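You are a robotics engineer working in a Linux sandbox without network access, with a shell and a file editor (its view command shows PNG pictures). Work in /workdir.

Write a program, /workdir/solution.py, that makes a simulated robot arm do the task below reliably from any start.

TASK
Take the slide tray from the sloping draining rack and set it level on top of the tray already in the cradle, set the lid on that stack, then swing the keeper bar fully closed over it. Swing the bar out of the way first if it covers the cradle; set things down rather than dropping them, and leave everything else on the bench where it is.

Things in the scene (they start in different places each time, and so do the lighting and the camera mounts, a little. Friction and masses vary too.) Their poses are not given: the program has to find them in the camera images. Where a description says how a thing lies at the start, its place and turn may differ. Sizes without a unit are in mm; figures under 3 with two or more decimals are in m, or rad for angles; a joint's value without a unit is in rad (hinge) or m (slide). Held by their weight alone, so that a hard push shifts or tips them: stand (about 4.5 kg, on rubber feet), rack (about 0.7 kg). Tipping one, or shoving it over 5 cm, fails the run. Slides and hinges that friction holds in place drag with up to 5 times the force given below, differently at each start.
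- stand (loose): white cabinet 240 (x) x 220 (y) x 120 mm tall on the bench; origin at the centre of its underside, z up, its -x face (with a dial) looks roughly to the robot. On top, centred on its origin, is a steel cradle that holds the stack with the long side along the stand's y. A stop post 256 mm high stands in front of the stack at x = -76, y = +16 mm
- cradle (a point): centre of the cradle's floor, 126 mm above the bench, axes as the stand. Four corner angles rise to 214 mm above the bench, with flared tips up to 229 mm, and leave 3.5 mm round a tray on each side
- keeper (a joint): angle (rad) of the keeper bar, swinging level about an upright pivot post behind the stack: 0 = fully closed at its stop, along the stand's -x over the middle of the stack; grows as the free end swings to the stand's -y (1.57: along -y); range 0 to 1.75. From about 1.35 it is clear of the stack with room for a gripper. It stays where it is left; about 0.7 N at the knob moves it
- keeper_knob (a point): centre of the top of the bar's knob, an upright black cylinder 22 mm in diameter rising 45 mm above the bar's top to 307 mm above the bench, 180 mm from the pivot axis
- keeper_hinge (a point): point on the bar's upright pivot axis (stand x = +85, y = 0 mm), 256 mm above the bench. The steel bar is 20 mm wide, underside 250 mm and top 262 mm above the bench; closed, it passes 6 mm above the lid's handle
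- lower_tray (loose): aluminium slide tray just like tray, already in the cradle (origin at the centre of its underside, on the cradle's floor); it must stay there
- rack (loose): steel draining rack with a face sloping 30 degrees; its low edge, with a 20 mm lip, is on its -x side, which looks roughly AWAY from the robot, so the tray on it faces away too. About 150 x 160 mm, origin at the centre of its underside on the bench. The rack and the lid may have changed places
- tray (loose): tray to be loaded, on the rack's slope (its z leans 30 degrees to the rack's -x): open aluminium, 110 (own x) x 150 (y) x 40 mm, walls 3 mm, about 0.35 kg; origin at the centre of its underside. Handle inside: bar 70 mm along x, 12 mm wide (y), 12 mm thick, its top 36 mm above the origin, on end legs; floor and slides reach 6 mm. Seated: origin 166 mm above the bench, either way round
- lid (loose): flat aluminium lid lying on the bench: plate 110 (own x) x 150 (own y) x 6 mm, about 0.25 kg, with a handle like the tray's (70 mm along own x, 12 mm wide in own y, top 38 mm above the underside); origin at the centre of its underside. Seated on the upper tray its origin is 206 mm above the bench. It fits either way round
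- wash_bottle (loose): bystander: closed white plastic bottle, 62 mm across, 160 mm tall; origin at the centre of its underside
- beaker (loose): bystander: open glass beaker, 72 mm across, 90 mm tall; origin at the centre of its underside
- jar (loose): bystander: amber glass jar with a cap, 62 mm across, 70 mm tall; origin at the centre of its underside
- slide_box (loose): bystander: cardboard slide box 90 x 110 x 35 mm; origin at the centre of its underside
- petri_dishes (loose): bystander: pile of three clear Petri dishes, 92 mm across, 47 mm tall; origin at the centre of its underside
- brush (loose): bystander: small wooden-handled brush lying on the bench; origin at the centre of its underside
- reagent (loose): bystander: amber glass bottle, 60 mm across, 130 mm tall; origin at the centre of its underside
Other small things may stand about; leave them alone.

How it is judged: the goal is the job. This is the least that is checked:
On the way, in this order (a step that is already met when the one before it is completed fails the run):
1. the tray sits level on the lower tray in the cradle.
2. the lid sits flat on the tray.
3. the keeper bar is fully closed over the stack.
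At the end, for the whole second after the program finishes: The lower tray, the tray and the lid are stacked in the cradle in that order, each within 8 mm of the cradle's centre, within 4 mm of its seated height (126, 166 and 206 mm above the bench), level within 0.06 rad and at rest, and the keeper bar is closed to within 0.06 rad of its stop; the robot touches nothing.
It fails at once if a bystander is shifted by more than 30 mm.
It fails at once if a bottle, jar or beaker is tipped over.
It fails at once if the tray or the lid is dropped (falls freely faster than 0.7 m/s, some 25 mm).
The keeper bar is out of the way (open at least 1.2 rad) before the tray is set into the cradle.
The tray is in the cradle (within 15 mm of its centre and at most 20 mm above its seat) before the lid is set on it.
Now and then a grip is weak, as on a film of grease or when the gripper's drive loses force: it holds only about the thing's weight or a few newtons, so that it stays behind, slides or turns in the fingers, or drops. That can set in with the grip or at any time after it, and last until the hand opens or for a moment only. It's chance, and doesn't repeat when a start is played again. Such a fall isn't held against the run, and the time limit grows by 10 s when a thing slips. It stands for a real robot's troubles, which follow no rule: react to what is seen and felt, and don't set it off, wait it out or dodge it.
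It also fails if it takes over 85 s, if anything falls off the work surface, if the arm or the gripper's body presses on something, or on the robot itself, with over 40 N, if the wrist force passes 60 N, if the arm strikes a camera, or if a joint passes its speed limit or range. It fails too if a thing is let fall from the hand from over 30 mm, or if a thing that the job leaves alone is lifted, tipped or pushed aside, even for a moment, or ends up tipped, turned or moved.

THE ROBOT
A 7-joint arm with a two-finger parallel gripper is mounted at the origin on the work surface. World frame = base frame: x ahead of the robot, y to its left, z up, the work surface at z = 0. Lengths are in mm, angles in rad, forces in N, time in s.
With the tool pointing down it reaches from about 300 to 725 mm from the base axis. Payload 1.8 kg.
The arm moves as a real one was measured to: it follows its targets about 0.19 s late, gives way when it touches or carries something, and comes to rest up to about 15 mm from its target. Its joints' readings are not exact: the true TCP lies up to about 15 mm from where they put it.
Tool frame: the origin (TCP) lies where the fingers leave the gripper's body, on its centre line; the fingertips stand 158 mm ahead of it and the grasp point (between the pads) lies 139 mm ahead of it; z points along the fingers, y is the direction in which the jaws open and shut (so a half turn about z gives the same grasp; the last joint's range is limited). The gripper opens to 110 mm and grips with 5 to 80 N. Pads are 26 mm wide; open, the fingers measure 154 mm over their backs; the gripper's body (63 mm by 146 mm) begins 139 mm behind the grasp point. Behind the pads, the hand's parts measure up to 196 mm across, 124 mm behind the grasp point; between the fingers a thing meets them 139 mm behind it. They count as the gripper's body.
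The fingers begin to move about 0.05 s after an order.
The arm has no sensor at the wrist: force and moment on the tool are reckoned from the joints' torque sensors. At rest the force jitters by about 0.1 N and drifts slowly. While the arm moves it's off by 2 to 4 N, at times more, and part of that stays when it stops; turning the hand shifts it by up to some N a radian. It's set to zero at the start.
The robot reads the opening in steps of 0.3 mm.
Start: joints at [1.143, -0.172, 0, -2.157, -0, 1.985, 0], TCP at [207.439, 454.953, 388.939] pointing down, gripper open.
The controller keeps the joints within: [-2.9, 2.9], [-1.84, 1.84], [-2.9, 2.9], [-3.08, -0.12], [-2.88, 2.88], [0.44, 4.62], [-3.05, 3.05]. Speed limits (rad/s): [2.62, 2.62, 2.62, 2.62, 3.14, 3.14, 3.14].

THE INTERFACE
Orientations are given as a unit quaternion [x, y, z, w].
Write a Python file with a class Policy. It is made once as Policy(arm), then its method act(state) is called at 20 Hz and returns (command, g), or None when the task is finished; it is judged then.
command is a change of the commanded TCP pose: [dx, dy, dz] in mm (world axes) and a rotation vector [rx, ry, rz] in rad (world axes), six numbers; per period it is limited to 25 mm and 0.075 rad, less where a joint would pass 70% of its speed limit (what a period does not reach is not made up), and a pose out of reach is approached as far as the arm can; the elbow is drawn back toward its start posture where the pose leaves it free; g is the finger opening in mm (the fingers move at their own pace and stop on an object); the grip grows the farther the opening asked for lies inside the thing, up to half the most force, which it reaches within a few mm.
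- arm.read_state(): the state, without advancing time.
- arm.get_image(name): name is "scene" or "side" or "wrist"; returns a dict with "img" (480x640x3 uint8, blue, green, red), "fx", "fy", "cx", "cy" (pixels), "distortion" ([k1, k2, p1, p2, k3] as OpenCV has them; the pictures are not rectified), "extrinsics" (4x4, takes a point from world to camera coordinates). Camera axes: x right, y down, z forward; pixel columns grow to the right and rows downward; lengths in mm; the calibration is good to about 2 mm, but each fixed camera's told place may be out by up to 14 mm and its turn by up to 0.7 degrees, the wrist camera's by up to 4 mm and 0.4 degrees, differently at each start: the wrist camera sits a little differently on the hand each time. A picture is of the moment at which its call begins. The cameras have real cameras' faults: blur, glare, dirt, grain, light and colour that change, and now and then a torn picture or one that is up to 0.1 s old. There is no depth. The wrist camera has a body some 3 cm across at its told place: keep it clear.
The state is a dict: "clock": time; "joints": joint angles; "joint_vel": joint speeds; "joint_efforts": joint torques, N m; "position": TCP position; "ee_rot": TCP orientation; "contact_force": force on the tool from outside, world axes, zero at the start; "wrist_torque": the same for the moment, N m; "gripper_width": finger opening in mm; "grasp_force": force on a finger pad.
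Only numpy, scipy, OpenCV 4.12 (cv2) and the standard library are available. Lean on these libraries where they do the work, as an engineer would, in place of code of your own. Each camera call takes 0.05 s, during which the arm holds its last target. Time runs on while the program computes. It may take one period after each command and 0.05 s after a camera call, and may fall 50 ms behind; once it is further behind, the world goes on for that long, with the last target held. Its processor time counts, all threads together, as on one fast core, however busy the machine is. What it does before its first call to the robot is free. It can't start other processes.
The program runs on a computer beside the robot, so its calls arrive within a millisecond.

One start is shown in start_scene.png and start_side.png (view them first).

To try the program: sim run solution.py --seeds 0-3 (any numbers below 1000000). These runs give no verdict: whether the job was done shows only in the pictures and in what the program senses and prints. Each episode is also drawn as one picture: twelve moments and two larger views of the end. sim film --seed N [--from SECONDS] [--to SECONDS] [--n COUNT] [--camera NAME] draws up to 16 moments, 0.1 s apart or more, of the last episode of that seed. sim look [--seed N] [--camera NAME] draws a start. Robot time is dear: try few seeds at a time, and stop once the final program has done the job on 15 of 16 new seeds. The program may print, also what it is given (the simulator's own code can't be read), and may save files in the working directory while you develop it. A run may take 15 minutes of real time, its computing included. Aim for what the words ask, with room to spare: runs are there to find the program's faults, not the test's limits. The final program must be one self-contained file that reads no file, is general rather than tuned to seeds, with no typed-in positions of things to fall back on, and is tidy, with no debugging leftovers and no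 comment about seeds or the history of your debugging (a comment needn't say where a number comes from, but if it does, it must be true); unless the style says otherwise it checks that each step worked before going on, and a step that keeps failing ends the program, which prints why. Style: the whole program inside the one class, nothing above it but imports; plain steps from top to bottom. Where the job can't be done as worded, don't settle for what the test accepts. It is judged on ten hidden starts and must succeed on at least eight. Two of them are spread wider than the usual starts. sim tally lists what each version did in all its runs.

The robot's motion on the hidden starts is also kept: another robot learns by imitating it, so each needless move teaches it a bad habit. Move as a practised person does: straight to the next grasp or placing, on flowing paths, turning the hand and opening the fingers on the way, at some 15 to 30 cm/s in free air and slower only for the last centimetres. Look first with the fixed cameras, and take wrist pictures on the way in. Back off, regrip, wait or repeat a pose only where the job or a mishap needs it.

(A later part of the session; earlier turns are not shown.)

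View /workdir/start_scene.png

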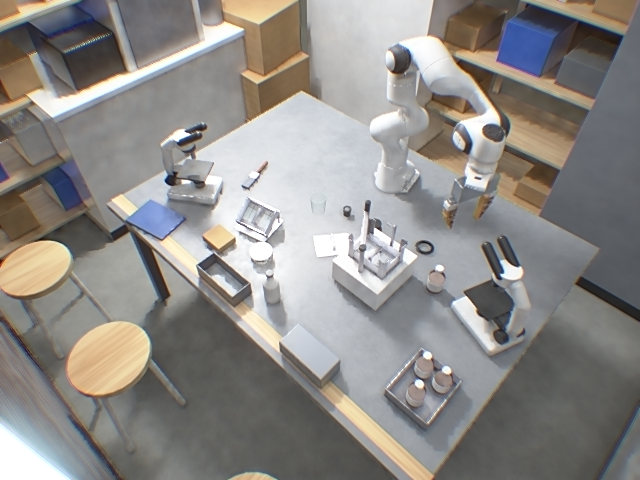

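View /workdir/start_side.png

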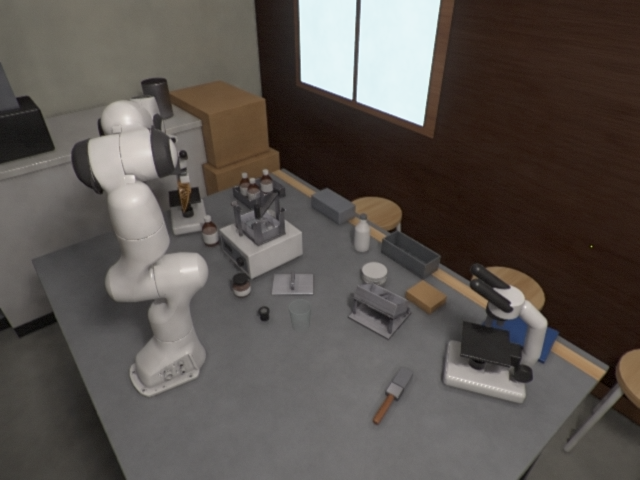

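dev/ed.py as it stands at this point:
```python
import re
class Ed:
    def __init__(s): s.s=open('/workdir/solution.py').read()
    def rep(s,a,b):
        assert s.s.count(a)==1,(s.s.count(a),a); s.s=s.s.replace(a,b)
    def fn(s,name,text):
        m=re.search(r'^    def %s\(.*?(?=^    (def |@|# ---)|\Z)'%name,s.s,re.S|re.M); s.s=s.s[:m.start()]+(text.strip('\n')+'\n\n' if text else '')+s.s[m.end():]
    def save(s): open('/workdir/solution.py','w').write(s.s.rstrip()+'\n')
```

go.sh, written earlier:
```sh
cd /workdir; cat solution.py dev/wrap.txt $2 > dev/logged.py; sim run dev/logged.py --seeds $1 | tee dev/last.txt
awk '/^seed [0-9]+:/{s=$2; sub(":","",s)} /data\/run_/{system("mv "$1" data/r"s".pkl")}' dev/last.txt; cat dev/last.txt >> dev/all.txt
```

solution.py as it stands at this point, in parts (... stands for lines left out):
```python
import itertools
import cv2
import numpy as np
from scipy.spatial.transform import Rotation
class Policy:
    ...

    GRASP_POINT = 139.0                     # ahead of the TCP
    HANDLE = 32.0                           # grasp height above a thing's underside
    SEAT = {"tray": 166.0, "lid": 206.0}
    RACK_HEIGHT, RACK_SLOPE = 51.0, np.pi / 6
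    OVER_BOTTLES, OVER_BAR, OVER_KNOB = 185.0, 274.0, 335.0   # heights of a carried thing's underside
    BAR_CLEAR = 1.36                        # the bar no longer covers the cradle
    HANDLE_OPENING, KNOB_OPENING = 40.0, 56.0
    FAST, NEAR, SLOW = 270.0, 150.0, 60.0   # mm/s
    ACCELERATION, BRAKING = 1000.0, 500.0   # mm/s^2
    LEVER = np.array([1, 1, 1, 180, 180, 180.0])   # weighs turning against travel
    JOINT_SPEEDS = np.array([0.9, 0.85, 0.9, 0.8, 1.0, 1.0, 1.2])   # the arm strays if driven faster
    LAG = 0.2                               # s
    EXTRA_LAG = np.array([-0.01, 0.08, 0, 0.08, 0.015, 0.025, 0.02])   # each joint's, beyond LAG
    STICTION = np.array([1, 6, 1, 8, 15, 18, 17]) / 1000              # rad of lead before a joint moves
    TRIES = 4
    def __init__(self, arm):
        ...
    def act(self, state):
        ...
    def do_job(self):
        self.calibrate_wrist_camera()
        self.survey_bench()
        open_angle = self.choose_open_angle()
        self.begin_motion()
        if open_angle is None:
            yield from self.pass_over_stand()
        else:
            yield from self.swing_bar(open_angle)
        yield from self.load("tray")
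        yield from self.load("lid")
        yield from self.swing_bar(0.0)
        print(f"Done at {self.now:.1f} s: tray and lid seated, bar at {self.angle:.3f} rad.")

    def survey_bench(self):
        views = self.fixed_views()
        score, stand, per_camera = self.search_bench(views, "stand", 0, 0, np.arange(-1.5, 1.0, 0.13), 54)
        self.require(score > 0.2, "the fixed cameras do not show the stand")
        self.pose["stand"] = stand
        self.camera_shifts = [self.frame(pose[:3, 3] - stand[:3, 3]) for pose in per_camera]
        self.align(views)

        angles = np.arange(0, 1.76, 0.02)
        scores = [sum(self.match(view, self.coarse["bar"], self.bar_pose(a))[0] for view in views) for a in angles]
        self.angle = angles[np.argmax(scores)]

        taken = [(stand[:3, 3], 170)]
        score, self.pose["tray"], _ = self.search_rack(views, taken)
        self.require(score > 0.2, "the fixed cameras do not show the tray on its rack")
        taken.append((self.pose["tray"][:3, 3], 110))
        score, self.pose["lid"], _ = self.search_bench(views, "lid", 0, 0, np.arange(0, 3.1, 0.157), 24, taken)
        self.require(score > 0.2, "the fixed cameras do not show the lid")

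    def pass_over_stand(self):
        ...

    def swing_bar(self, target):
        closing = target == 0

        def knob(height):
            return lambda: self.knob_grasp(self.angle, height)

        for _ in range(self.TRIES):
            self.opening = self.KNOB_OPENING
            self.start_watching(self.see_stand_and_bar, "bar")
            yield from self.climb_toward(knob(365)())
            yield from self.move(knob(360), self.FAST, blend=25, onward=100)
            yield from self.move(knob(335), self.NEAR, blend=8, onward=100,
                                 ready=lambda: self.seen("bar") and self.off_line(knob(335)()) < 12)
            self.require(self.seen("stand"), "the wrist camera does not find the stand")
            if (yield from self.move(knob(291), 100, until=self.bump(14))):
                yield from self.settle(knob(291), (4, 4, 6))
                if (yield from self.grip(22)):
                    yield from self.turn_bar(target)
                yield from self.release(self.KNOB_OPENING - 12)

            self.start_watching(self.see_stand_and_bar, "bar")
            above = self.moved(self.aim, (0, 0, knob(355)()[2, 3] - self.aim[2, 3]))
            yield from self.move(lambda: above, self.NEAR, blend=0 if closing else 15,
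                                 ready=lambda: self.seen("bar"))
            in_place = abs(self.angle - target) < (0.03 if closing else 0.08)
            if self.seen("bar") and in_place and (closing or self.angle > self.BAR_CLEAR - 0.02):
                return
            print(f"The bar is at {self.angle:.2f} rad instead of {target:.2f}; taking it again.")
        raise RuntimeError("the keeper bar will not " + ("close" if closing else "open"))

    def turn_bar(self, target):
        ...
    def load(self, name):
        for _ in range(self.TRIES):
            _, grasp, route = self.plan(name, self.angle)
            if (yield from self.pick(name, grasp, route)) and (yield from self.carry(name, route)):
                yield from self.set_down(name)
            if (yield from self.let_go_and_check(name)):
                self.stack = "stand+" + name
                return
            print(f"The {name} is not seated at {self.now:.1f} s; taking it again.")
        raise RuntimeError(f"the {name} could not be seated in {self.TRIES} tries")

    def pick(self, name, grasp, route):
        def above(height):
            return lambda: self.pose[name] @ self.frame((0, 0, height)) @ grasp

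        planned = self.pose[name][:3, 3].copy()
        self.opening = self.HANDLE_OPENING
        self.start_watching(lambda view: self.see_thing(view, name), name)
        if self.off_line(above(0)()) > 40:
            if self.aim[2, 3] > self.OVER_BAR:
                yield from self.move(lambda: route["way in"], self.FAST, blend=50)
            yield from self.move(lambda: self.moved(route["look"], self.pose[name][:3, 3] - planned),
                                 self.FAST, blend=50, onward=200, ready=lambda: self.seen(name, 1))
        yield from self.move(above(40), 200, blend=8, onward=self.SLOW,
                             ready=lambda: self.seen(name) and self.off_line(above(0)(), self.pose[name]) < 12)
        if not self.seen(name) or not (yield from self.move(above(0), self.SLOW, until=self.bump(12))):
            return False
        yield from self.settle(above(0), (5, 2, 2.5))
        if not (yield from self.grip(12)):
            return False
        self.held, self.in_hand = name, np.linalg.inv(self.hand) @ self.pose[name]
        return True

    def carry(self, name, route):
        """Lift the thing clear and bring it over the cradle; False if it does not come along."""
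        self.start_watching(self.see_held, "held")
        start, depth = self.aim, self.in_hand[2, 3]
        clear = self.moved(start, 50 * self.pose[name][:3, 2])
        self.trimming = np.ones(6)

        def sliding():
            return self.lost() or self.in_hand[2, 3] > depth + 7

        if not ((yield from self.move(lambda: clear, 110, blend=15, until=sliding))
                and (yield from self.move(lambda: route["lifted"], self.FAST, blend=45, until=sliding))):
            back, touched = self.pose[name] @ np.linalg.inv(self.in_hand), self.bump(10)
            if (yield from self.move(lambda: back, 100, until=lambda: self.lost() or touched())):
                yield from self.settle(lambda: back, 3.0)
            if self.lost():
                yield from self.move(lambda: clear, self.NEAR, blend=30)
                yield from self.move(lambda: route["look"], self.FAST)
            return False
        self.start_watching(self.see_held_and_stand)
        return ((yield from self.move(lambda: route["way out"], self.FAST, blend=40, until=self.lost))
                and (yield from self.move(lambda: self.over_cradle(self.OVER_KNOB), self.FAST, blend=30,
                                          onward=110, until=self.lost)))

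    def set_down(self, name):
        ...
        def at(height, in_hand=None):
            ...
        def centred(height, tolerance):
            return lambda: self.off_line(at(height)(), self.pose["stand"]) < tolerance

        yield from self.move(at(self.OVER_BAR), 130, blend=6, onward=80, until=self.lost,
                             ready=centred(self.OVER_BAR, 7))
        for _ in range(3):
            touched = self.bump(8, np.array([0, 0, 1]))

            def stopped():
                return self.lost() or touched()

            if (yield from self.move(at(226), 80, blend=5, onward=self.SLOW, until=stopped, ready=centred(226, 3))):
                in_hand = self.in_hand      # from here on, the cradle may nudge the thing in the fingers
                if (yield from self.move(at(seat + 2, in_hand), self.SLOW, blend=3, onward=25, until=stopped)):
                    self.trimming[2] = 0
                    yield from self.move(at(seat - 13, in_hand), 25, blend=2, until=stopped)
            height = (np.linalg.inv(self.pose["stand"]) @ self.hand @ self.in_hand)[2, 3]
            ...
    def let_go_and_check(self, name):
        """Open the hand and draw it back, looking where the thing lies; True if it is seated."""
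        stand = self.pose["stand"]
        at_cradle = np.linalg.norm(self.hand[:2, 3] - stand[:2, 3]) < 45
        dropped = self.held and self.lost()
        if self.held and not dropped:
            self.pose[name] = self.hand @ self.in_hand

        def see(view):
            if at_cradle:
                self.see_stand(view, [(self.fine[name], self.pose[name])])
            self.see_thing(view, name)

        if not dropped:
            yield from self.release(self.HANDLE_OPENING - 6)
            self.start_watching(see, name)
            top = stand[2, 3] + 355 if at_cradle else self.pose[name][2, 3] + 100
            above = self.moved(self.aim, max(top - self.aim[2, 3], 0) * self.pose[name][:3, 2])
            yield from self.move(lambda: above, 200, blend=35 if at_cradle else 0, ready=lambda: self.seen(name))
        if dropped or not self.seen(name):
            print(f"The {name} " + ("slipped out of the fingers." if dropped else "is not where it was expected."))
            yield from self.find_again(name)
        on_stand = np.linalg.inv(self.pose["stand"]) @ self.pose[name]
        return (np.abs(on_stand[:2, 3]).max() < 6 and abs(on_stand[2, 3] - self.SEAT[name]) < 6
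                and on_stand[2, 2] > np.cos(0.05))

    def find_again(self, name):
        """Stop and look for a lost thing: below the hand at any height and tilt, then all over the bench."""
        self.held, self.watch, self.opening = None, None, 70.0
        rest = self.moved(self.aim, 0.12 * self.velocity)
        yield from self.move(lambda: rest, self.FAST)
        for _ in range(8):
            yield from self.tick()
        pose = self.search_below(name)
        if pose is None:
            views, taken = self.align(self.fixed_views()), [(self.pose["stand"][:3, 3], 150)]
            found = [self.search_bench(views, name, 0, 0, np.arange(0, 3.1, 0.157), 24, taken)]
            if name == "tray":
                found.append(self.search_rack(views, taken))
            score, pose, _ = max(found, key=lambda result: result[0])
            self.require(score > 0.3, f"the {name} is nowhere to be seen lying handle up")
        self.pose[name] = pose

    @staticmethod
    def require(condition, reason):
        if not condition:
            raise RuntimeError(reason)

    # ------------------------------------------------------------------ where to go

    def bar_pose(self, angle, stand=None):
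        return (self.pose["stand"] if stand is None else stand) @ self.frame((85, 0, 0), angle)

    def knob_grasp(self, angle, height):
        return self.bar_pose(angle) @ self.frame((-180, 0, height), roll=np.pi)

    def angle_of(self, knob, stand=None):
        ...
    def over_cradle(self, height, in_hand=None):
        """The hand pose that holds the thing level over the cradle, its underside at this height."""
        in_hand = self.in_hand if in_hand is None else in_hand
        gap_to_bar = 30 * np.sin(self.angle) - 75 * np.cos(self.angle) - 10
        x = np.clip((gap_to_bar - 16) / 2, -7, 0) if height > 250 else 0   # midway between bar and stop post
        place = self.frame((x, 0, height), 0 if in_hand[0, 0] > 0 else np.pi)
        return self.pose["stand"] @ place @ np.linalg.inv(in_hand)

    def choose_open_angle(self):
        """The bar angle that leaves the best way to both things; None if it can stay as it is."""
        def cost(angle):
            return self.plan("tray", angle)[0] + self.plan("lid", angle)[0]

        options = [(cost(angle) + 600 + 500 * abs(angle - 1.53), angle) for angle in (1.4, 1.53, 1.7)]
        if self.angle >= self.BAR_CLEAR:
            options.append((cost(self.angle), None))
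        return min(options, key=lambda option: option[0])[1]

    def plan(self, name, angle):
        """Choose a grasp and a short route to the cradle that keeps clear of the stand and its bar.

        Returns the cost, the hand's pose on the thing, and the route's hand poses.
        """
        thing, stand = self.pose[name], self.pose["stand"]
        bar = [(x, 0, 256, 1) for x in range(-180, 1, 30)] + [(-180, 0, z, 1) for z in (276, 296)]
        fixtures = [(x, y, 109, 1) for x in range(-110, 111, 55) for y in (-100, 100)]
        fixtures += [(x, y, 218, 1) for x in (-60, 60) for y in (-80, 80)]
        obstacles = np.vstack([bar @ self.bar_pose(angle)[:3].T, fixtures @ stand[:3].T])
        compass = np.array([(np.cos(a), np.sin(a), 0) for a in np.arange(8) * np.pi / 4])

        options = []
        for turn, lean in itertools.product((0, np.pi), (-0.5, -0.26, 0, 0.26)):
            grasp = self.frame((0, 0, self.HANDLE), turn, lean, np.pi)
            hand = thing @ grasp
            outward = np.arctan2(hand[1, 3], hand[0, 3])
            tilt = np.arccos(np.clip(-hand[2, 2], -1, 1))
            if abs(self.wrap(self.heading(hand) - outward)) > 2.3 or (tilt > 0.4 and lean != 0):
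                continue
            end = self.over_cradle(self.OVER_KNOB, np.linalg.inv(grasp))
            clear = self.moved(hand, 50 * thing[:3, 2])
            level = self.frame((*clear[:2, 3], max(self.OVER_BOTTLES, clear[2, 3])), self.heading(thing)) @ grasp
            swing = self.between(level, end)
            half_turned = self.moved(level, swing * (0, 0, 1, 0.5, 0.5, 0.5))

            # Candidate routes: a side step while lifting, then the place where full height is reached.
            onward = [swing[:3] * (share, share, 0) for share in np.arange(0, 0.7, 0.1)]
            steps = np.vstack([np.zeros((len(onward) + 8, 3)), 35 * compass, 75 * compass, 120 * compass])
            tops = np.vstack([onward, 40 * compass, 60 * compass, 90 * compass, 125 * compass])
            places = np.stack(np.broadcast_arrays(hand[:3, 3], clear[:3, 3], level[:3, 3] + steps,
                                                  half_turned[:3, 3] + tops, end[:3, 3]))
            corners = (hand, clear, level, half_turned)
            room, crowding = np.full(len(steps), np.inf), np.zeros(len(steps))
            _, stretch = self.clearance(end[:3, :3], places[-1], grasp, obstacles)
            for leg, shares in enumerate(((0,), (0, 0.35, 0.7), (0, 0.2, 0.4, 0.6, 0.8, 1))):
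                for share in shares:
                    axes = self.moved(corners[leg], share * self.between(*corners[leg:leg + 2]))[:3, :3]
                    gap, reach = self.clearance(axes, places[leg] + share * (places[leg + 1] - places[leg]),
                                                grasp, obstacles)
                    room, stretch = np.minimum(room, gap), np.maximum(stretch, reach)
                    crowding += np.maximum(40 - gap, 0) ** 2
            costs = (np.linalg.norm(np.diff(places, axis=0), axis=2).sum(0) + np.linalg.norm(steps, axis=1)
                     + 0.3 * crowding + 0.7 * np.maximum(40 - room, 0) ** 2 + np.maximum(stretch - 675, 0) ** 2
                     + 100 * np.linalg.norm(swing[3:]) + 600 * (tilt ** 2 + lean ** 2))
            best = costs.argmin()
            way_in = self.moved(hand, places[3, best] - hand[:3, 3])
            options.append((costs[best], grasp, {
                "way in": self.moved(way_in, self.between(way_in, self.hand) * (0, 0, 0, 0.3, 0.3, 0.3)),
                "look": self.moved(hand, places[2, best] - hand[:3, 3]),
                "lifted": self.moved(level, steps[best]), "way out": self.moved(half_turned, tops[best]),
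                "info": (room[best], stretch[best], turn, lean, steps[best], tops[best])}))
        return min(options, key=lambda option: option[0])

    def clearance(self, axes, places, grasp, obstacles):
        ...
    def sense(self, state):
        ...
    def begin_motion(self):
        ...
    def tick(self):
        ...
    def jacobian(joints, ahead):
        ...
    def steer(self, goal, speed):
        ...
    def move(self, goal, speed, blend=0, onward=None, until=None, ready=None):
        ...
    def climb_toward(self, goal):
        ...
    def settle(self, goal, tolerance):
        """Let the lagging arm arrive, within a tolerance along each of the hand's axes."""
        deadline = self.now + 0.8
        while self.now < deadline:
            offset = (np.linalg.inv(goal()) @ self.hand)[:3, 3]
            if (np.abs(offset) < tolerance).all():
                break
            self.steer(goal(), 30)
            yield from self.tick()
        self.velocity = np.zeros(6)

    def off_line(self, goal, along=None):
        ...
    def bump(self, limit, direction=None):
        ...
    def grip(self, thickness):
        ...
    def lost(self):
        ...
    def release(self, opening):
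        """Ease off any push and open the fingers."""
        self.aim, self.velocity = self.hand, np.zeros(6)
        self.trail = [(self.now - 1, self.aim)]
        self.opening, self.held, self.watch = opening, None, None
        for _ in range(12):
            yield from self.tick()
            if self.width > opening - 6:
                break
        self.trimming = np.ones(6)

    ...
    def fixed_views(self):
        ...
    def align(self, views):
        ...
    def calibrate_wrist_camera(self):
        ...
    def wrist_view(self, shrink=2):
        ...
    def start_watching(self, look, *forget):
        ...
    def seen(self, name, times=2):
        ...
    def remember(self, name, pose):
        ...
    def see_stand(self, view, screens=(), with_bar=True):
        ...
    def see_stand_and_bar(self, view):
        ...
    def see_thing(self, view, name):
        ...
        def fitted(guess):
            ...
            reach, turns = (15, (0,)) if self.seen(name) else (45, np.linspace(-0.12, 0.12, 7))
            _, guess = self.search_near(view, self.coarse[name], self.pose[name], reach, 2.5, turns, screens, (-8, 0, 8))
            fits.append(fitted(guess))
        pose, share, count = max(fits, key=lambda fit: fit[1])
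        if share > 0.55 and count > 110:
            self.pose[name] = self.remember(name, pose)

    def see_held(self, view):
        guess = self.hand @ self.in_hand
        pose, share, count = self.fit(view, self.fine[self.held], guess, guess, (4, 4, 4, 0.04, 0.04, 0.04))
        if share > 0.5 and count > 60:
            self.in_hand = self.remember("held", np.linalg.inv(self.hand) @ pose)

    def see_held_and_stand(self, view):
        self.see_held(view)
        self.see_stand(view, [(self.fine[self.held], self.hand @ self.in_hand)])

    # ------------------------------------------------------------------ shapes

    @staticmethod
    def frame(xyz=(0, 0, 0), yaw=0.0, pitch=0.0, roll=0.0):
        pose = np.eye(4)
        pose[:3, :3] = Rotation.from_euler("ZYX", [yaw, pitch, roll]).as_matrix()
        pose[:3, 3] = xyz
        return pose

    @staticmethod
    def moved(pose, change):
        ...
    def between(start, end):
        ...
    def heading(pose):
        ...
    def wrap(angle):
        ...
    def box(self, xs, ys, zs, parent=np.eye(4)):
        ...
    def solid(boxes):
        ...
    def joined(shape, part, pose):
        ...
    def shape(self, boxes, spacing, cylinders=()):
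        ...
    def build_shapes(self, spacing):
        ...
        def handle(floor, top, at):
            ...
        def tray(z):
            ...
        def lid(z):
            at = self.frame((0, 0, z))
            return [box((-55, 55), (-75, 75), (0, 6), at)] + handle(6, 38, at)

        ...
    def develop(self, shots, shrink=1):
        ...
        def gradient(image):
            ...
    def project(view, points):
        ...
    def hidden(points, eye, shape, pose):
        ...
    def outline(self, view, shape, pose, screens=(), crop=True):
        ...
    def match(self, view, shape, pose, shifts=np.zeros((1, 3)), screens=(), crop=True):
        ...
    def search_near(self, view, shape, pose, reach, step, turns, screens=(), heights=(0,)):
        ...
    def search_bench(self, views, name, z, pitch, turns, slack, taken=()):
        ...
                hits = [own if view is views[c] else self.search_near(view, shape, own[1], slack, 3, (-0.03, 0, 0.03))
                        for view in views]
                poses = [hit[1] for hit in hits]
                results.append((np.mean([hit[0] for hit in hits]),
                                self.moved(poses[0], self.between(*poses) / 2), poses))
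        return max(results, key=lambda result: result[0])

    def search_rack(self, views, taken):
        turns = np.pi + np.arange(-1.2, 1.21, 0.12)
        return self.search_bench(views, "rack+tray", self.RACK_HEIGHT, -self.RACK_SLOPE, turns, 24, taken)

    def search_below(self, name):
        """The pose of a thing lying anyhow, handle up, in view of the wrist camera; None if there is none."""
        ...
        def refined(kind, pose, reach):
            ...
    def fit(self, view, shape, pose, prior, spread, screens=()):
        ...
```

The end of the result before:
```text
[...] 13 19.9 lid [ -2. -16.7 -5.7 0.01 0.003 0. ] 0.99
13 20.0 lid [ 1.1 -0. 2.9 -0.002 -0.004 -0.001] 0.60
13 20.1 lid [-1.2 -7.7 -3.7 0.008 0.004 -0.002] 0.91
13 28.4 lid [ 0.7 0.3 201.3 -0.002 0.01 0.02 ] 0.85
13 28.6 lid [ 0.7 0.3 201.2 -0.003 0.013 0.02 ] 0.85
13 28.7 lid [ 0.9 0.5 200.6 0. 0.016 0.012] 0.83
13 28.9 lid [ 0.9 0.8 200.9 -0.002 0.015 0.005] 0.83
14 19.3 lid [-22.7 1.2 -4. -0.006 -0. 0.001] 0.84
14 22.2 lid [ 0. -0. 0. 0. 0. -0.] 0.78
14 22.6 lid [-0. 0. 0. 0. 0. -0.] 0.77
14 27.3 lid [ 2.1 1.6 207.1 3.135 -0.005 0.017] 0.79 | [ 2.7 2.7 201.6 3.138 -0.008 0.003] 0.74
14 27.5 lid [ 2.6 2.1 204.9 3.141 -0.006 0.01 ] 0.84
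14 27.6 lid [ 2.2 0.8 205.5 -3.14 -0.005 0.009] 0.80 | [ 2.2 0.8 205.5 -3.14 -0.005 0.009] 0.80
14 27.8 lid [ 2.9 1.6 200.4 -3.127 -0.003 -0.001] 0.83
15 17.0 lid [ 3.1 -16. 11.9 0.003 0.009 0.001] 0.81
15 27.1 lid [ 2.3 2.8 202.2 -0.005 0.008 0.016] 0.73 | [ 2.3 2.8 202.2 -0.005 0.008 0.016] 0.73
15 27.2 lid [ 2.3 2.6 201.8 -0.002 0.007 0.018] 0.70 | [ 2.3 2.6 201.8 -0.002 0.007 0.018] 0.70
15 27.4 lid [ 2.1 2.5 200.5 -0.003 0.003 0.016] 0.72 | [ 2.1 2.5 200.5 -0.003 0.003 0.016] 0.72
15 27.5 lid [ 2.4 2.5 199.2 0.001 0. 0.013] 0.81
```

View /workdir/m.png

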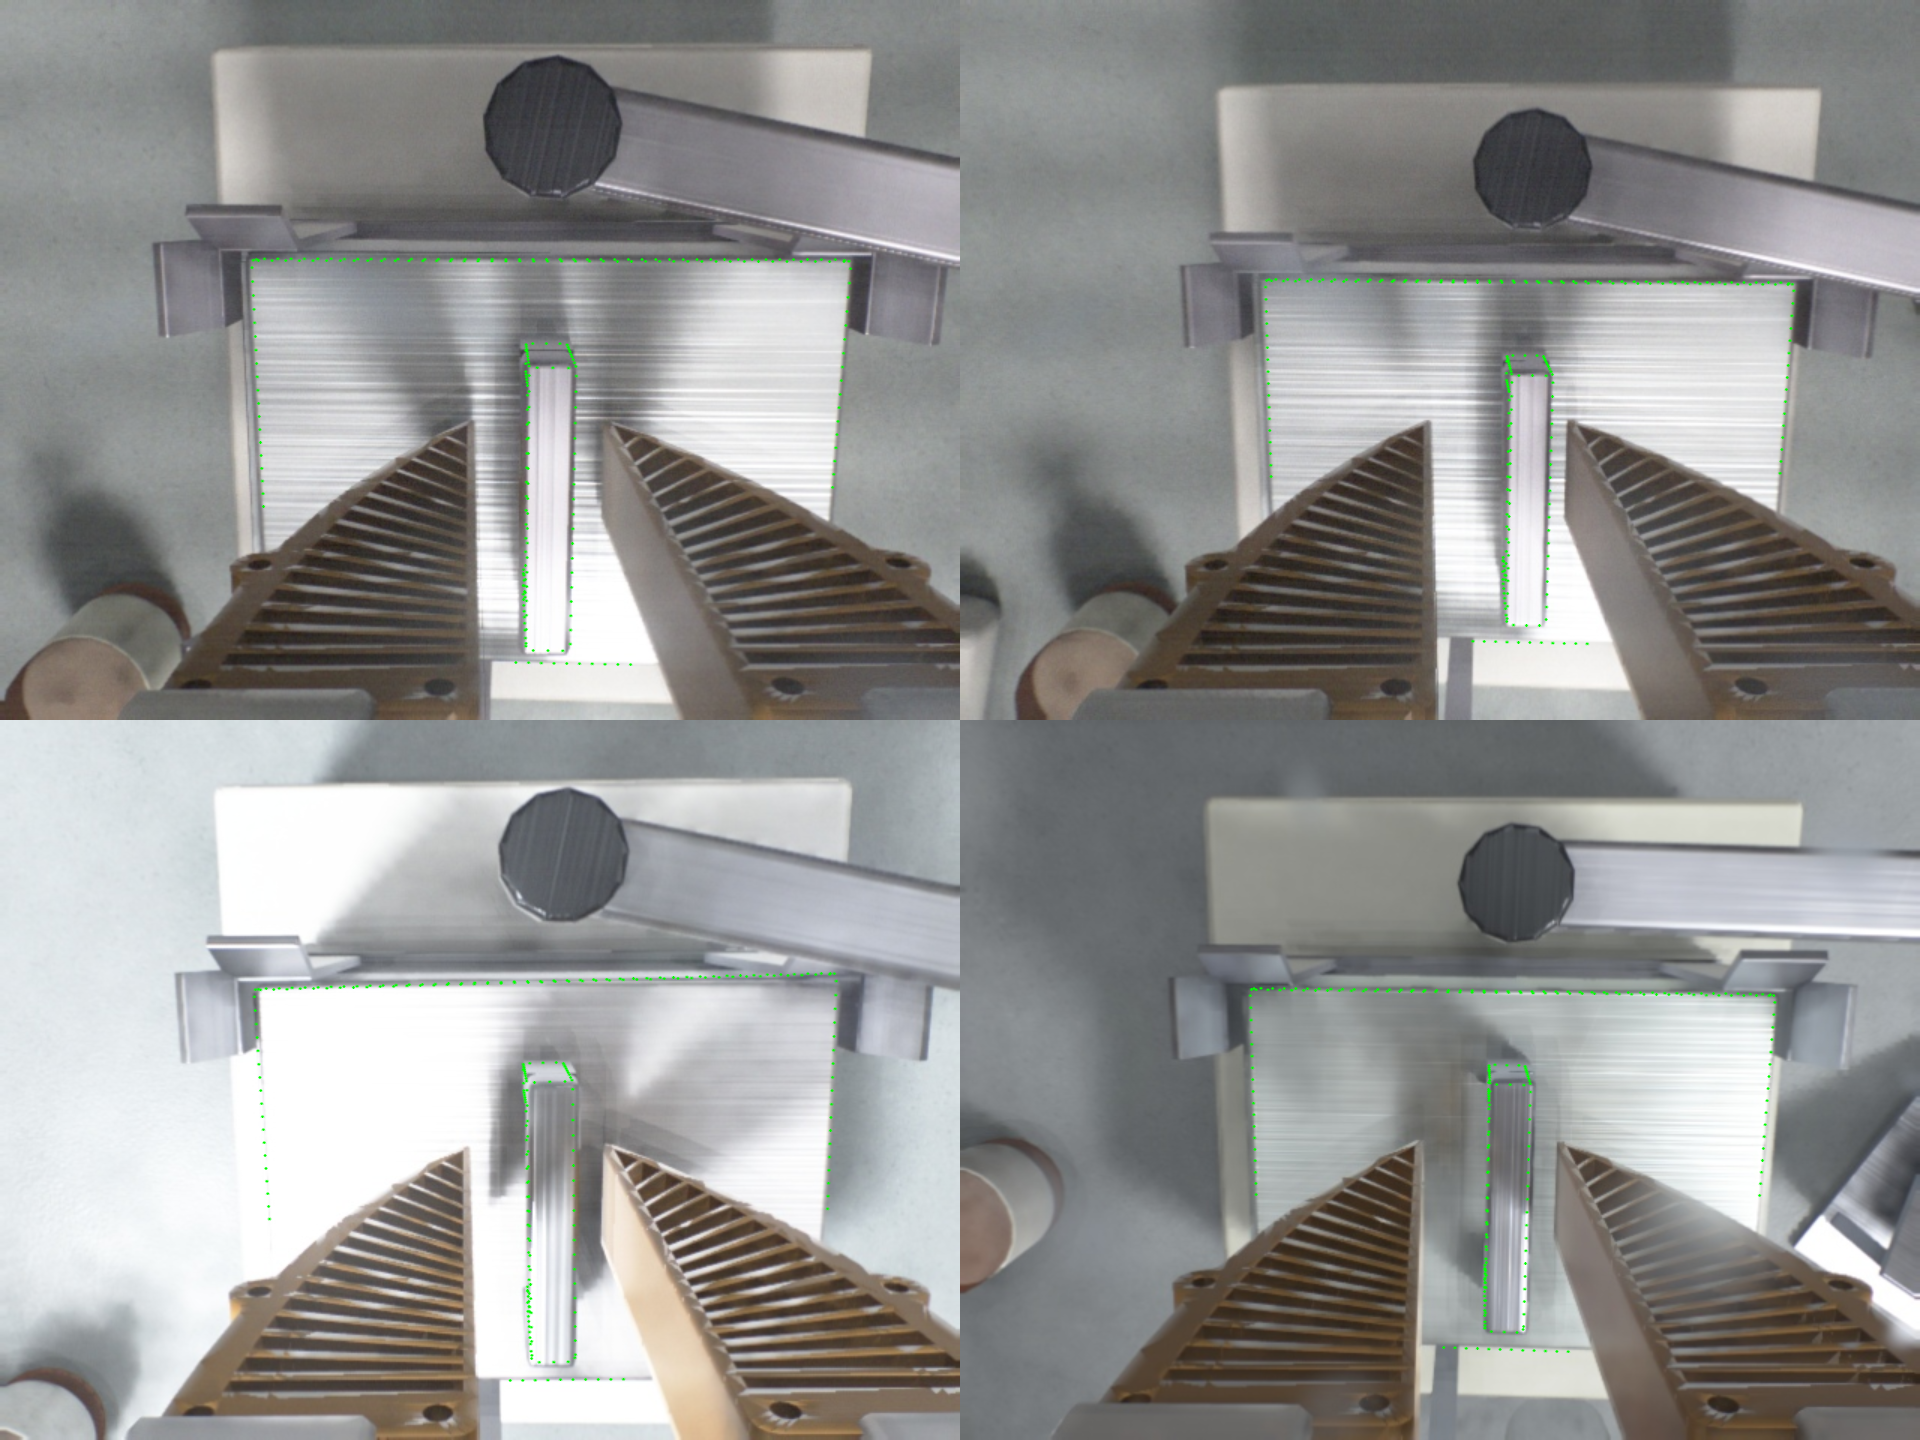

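```bash
cd /workdir; python3 - <<'E'
import sys;sys.path.insert(0,'dev')
from ed import *
e=Ed()
e.rep('box((-55, 55), (-75, 75), (0, 6), at)','box((-54.1, 54.1), (-74.1, 74.1), (0, 6), at)')
e.rep('abs(on_stand[2, 3] - self.SEAT[name]) < 6','-12 < on_stand[2, 3] - self.SEAT[name] < 5')
e.rep('self.release(self.HANDLE_OPENING - 6)','self.release(self.HANDLE_OPENING)');e.rep('= 40.0, 56.0','= 44.0, 56.0');e.rep('self.release(self.KNOB_OPENING - 12)','self.release(self.KNOB_OPENING)');e.rep('self.width > opening - 6','self.width > opening - 16')
e.rep('0.7 * np.maximum(40 - room, 0) ** 2','3 * np.maximum(36 - room, 0) ** 2')
e.rep('(5, 2, 2.5)','(5, 3, 3.5)');e.rep('self.now + 0.8','self.now + 0.6');e.rep('centred(226, 3)','centred(226, 3.5)');e.rep('seat + 2, in_hand','seat + 5, in_hand');e.rep('seat - 13','seat - 10')
e.rep('route["lifted"], self.FAST, blend=45','route["lifted"], 220, blend=45');e.rep('route["way out"], self.FAST, blend=40,','route["way out"], self.FAST, blend=40, onward=220,')
e.rep('''        open_angle = self.choose_open_angle()
        self.begin_motion()
        if open_angle is None:
            yield from self.pass_over_stand()
        else:
            yield from self.swing_bar(open_angle)
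''','''        open_angle = self.choose_open_angle(("tray", "lid"))
        self.begin_motion()
        if open_angle is None:
            yield from self.pass_over_stand()
        else:
            yield from self.swing_bar(open_angle)
''')
e.rep('def choose_open_angle(self):','def choose_open_angle(self, names):');e.rep('to both things;','to these things;')
e.rep('self.plan("tray", angle)[0] + self.plan("lid", angle)[0]','sum(self.plan(name, angle)[0] for name in names)')
e.rep('''        for _ in range(self.TRIES):
            _, grasp, route''','''        for _ in range(self.TRIES):
            if self.angle < self.BAR_CLEAR - 0.04:
                yield from self.swing_bar(self.choose_open_angle({name, "lid"}))
            _, grasp, route''')
e.rep('''        self.align(views)

        angles = np.arange(0, 1.76, 0.02)
        scores = [sum(self.match(view, self.coarse["bar"], self.bar_pose(a))[0] for view in views) for a in angles]
        self.angle = angles[np.argmax(scores)]
''','''        self.angle = self.search_bar(self.align(views))
''')
e.rep('self.pose["stand"] = stand\n','self.pose["stand"] = self.stand_from_afar = stand\n')
e.rep('''    def search_rack(self''','''    def search_bar(self, views):
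        def score(angle):
            pose = self.bar_pose(angle, self.stand_from_afar)
            return sum(self.match(view, self.fine["bar"], pose)[0] for view in views)

        return max(np.arange(0, 1.76, 0.02), key=score)

    def search_rack(self''')
e.fn('find_again','''
    def find_again(self, name):
        """Stop and look for a lost thing: below the hand at any height and tilt, then all over the bench."""
        self.held, self.watch, self.opening, self.trimming = None, None, 70.0, np.ones(6)
        rest = self.moved(self.aim, 0.12 * self.velocity)
        if self.off_line(self.pose["stand"]) < 100:
            rest[2, 3] = max(rest[2, 3], 365)
        yield from self.move(lambda: rest, self.FAST)
        for _ in range(8):
            yield from self.tick()

        views = self.align(self.fixed_views())
        angle = self.search_bar(views)
        if abs(angle - self.angle) > 0.06:  # the falling thing struck the bar
            self.angle = angle
        pose = self.search_below(name)
        if pose is None:
            taken = [(self.pose["stand"][:3, 3], 150)]
            found = [self.search_rack(views, taken)] if name == "tray" else []
            taken += [(self.pose["lid"][:3, 3], 40)] * (name == "tray")
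            found.append(self.search_bench(views, name, 0, 0, np.arange(0, 3.1, 0.157), 24, taken))
            score, pose, _ = max(found, key=lambda result: result[0])
            self.require(score > 0.3, f"the {name} is nowhere to be seen lying handle up")
        self.pose[name] = pose
''')
e.rep('''        return self.pose["stand"] @ place @ np.linalg.inv(in_hand)
''','''        hand = place @ np.linalg.inv(in_hand)
        lean = np.arcsin(hand[0, 2])        # limited, so as not to chase a thing that swings in the fingers
        return self.pose["stand"] @ self.moved(hand, (0, 0, 0, 0, lean - np.clip(lean, -0.3, 0.6), 0))
''')
e.fn('see_held','''
    def see_held(self, view):
        def fitted(guess):
            return self.fit(view, self.fine[self.held], guess, guess, (4, 4, 4, 0.04, 0.04, 0.04))

        fits = [fitted(self.hand @ self.in_hand)]
        if fits[0][1] < 0.65:               # it may have slid or turned between the pads
            slides = np.stack(np.meshgrid(np.arange(-12, 13, 1.5), 0, np.arange(-4, 25, 2)), -1).reshape(-1, 3)
            slides = slides @ self.hand[:3, :3].T
            poses = [self.hand @ self.frame(pitch=turn) @ self.in_hand for turn in np.linspace(-0.6, 0.6, 13)]
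            scores = np.array([self.match(view, self.coarse[self.held], pose, slides) for pose in poses])
            fits += [fitted(self.moved(poses[i], slides[scores[i].argmax()])) for i in scores.max(1).argsort()[-3:]]
        pose, share, count = max(fits, key=lambda fit: fit[1] + 0.08 * (fit is fits[0]))
        if share > 0.5 and count > 60:
            self.in_hand = self.remember("held", np.linalg.inv(self.hand) @ pose)
''')
e.rep('''        at_cradle = np.linalg.norm(self.hand[:2, 3] - stand[:2, 3]) < 45''','''        at_cradle = self.off_line(stand) < 45''')
e.save()
E
cat > dev/inj.txt <<'E'

_L=Policy
class Policy(_L):
    t0=None
    def act(s,st):
        r=super().act(st)
        if not hasattr(s,'case'): s.case=CASE(s);print('case',s.case)
        name,kind,val=s.case
        if r and s.t0 is None and s.held==name:
            d=s.off_line(s.pose['stand']);up=s.hand[2,3]-s.pose[name][2,3]-30
            if (kind=='up' and up>val) or (kind=='d' and d<val) or (kind=='z' and d<20 and s.hand[2,3]<val): s.t0=s.now;print('inject',s.now,s.hand[:3,3].round())
        if r and s.t0 is not None and s.now<s.t0+.3: return r[0],17.
        return r
E
(cat dev/inj.txt; echo "CASE=lambda s:min([((503,350),('tray','up',-5)),((472,392),('lid','up',60)),((554,368),('tray','z',285)),((473,363),('tray','d',430))],key=lambda c:np.linalg.norm(s.pose['stand'][:2,3]-c[0]))[1]") > dev/inj1.txt
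bash dev/go.sh 1,3,4,5 dev/inj1.txt
```

```text
seed 1: ran (50.32 s, 8.82 s of it while the program computed)
  peaks (forces smoothed over 0.04 s; joint_speed as a share of its limit): {'wrist_N': 8.63, 'joint_speed': 0.43}
  printed:
    data/run_1799219365454879827.pkl
    case ('tray', 'up', -5)
    inject 10.775 [ 628. -272.   85.]
    The tray slipped out of the fingers.
    The tray is not seated at 12.5 s; taking it again.
    The tray slipped out of the fingers.
    The tray is not seated at 19.6 s; taking it again.
    Done at 49.0 s: tray and lid seated, bar at 0.001 rad.
seed 3: ran (43.28 s, 4.28 s of it while the program computed)
  peaks (forces smoothed over 0.04 s; joint_speed as a share of its limit): {'wrist_N': 7.12, 'joint_speed': 0.43}
  printed:
    data/run_1799219364398502532.pkl
    case ('lid', 'up', 60)
    inject 22.8583 [ 442. -441.  109.]
    The lid slipped out of the fingers.
    The lid is not seated at 23.7 s; taking it again.
    Done at 42.0 s: tray and lid seated, bar at -0.001 rad.
seed 4: ran (45.57 s, 5.77 s of it while the program computed)
  peaks (forces smoothed over 0.04 s; joint_speed as a share of its limit): {'wrist_N': 9.49, 'joint_speed': 0.43}
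  printed:
    data/run_1799219365642291262.pkl
    case ('tray', 'd', 430)
    inject 13.0333 [553. -58. 315.]
    The tray slipped out of the fingers.
    The tray is not seated at 13.9 s; taking it again.
    Done at 44.3 s: tray and lid seated, bar at -0.002 rad.
seed 5: ran (32.77 s, 11.42 s of it while the program computed)
  peaks (forces smoothed over 0.04 s; joint_speed as a share of its limit): {'wrist_N': 31.77, 'joint_speed': 0.44}
  printed:
    data/run_1799219364365675638.pkl
    case ('tray', 'z', 285)
    inject 13.9667 [559. 370. 277.]
    The tray slipped out of the fingers.
    The tray is not seated at 15.7 s; taking it again.
    The tray is not where it was expected.
    Stopped at 25.7 s: the tray is nowhere to be seen lying handle up
seed 1 drawn, picture: /workdir/pics/film_39_1.png
seed 3 drawn, picture: /workdir/pics/film_39_3.png
seed 4 drawn, picture: /workdir/pics/film_39_4.png
seed 5 drawn, picture: /workdir/pics/film_39_5.png
4 run
```

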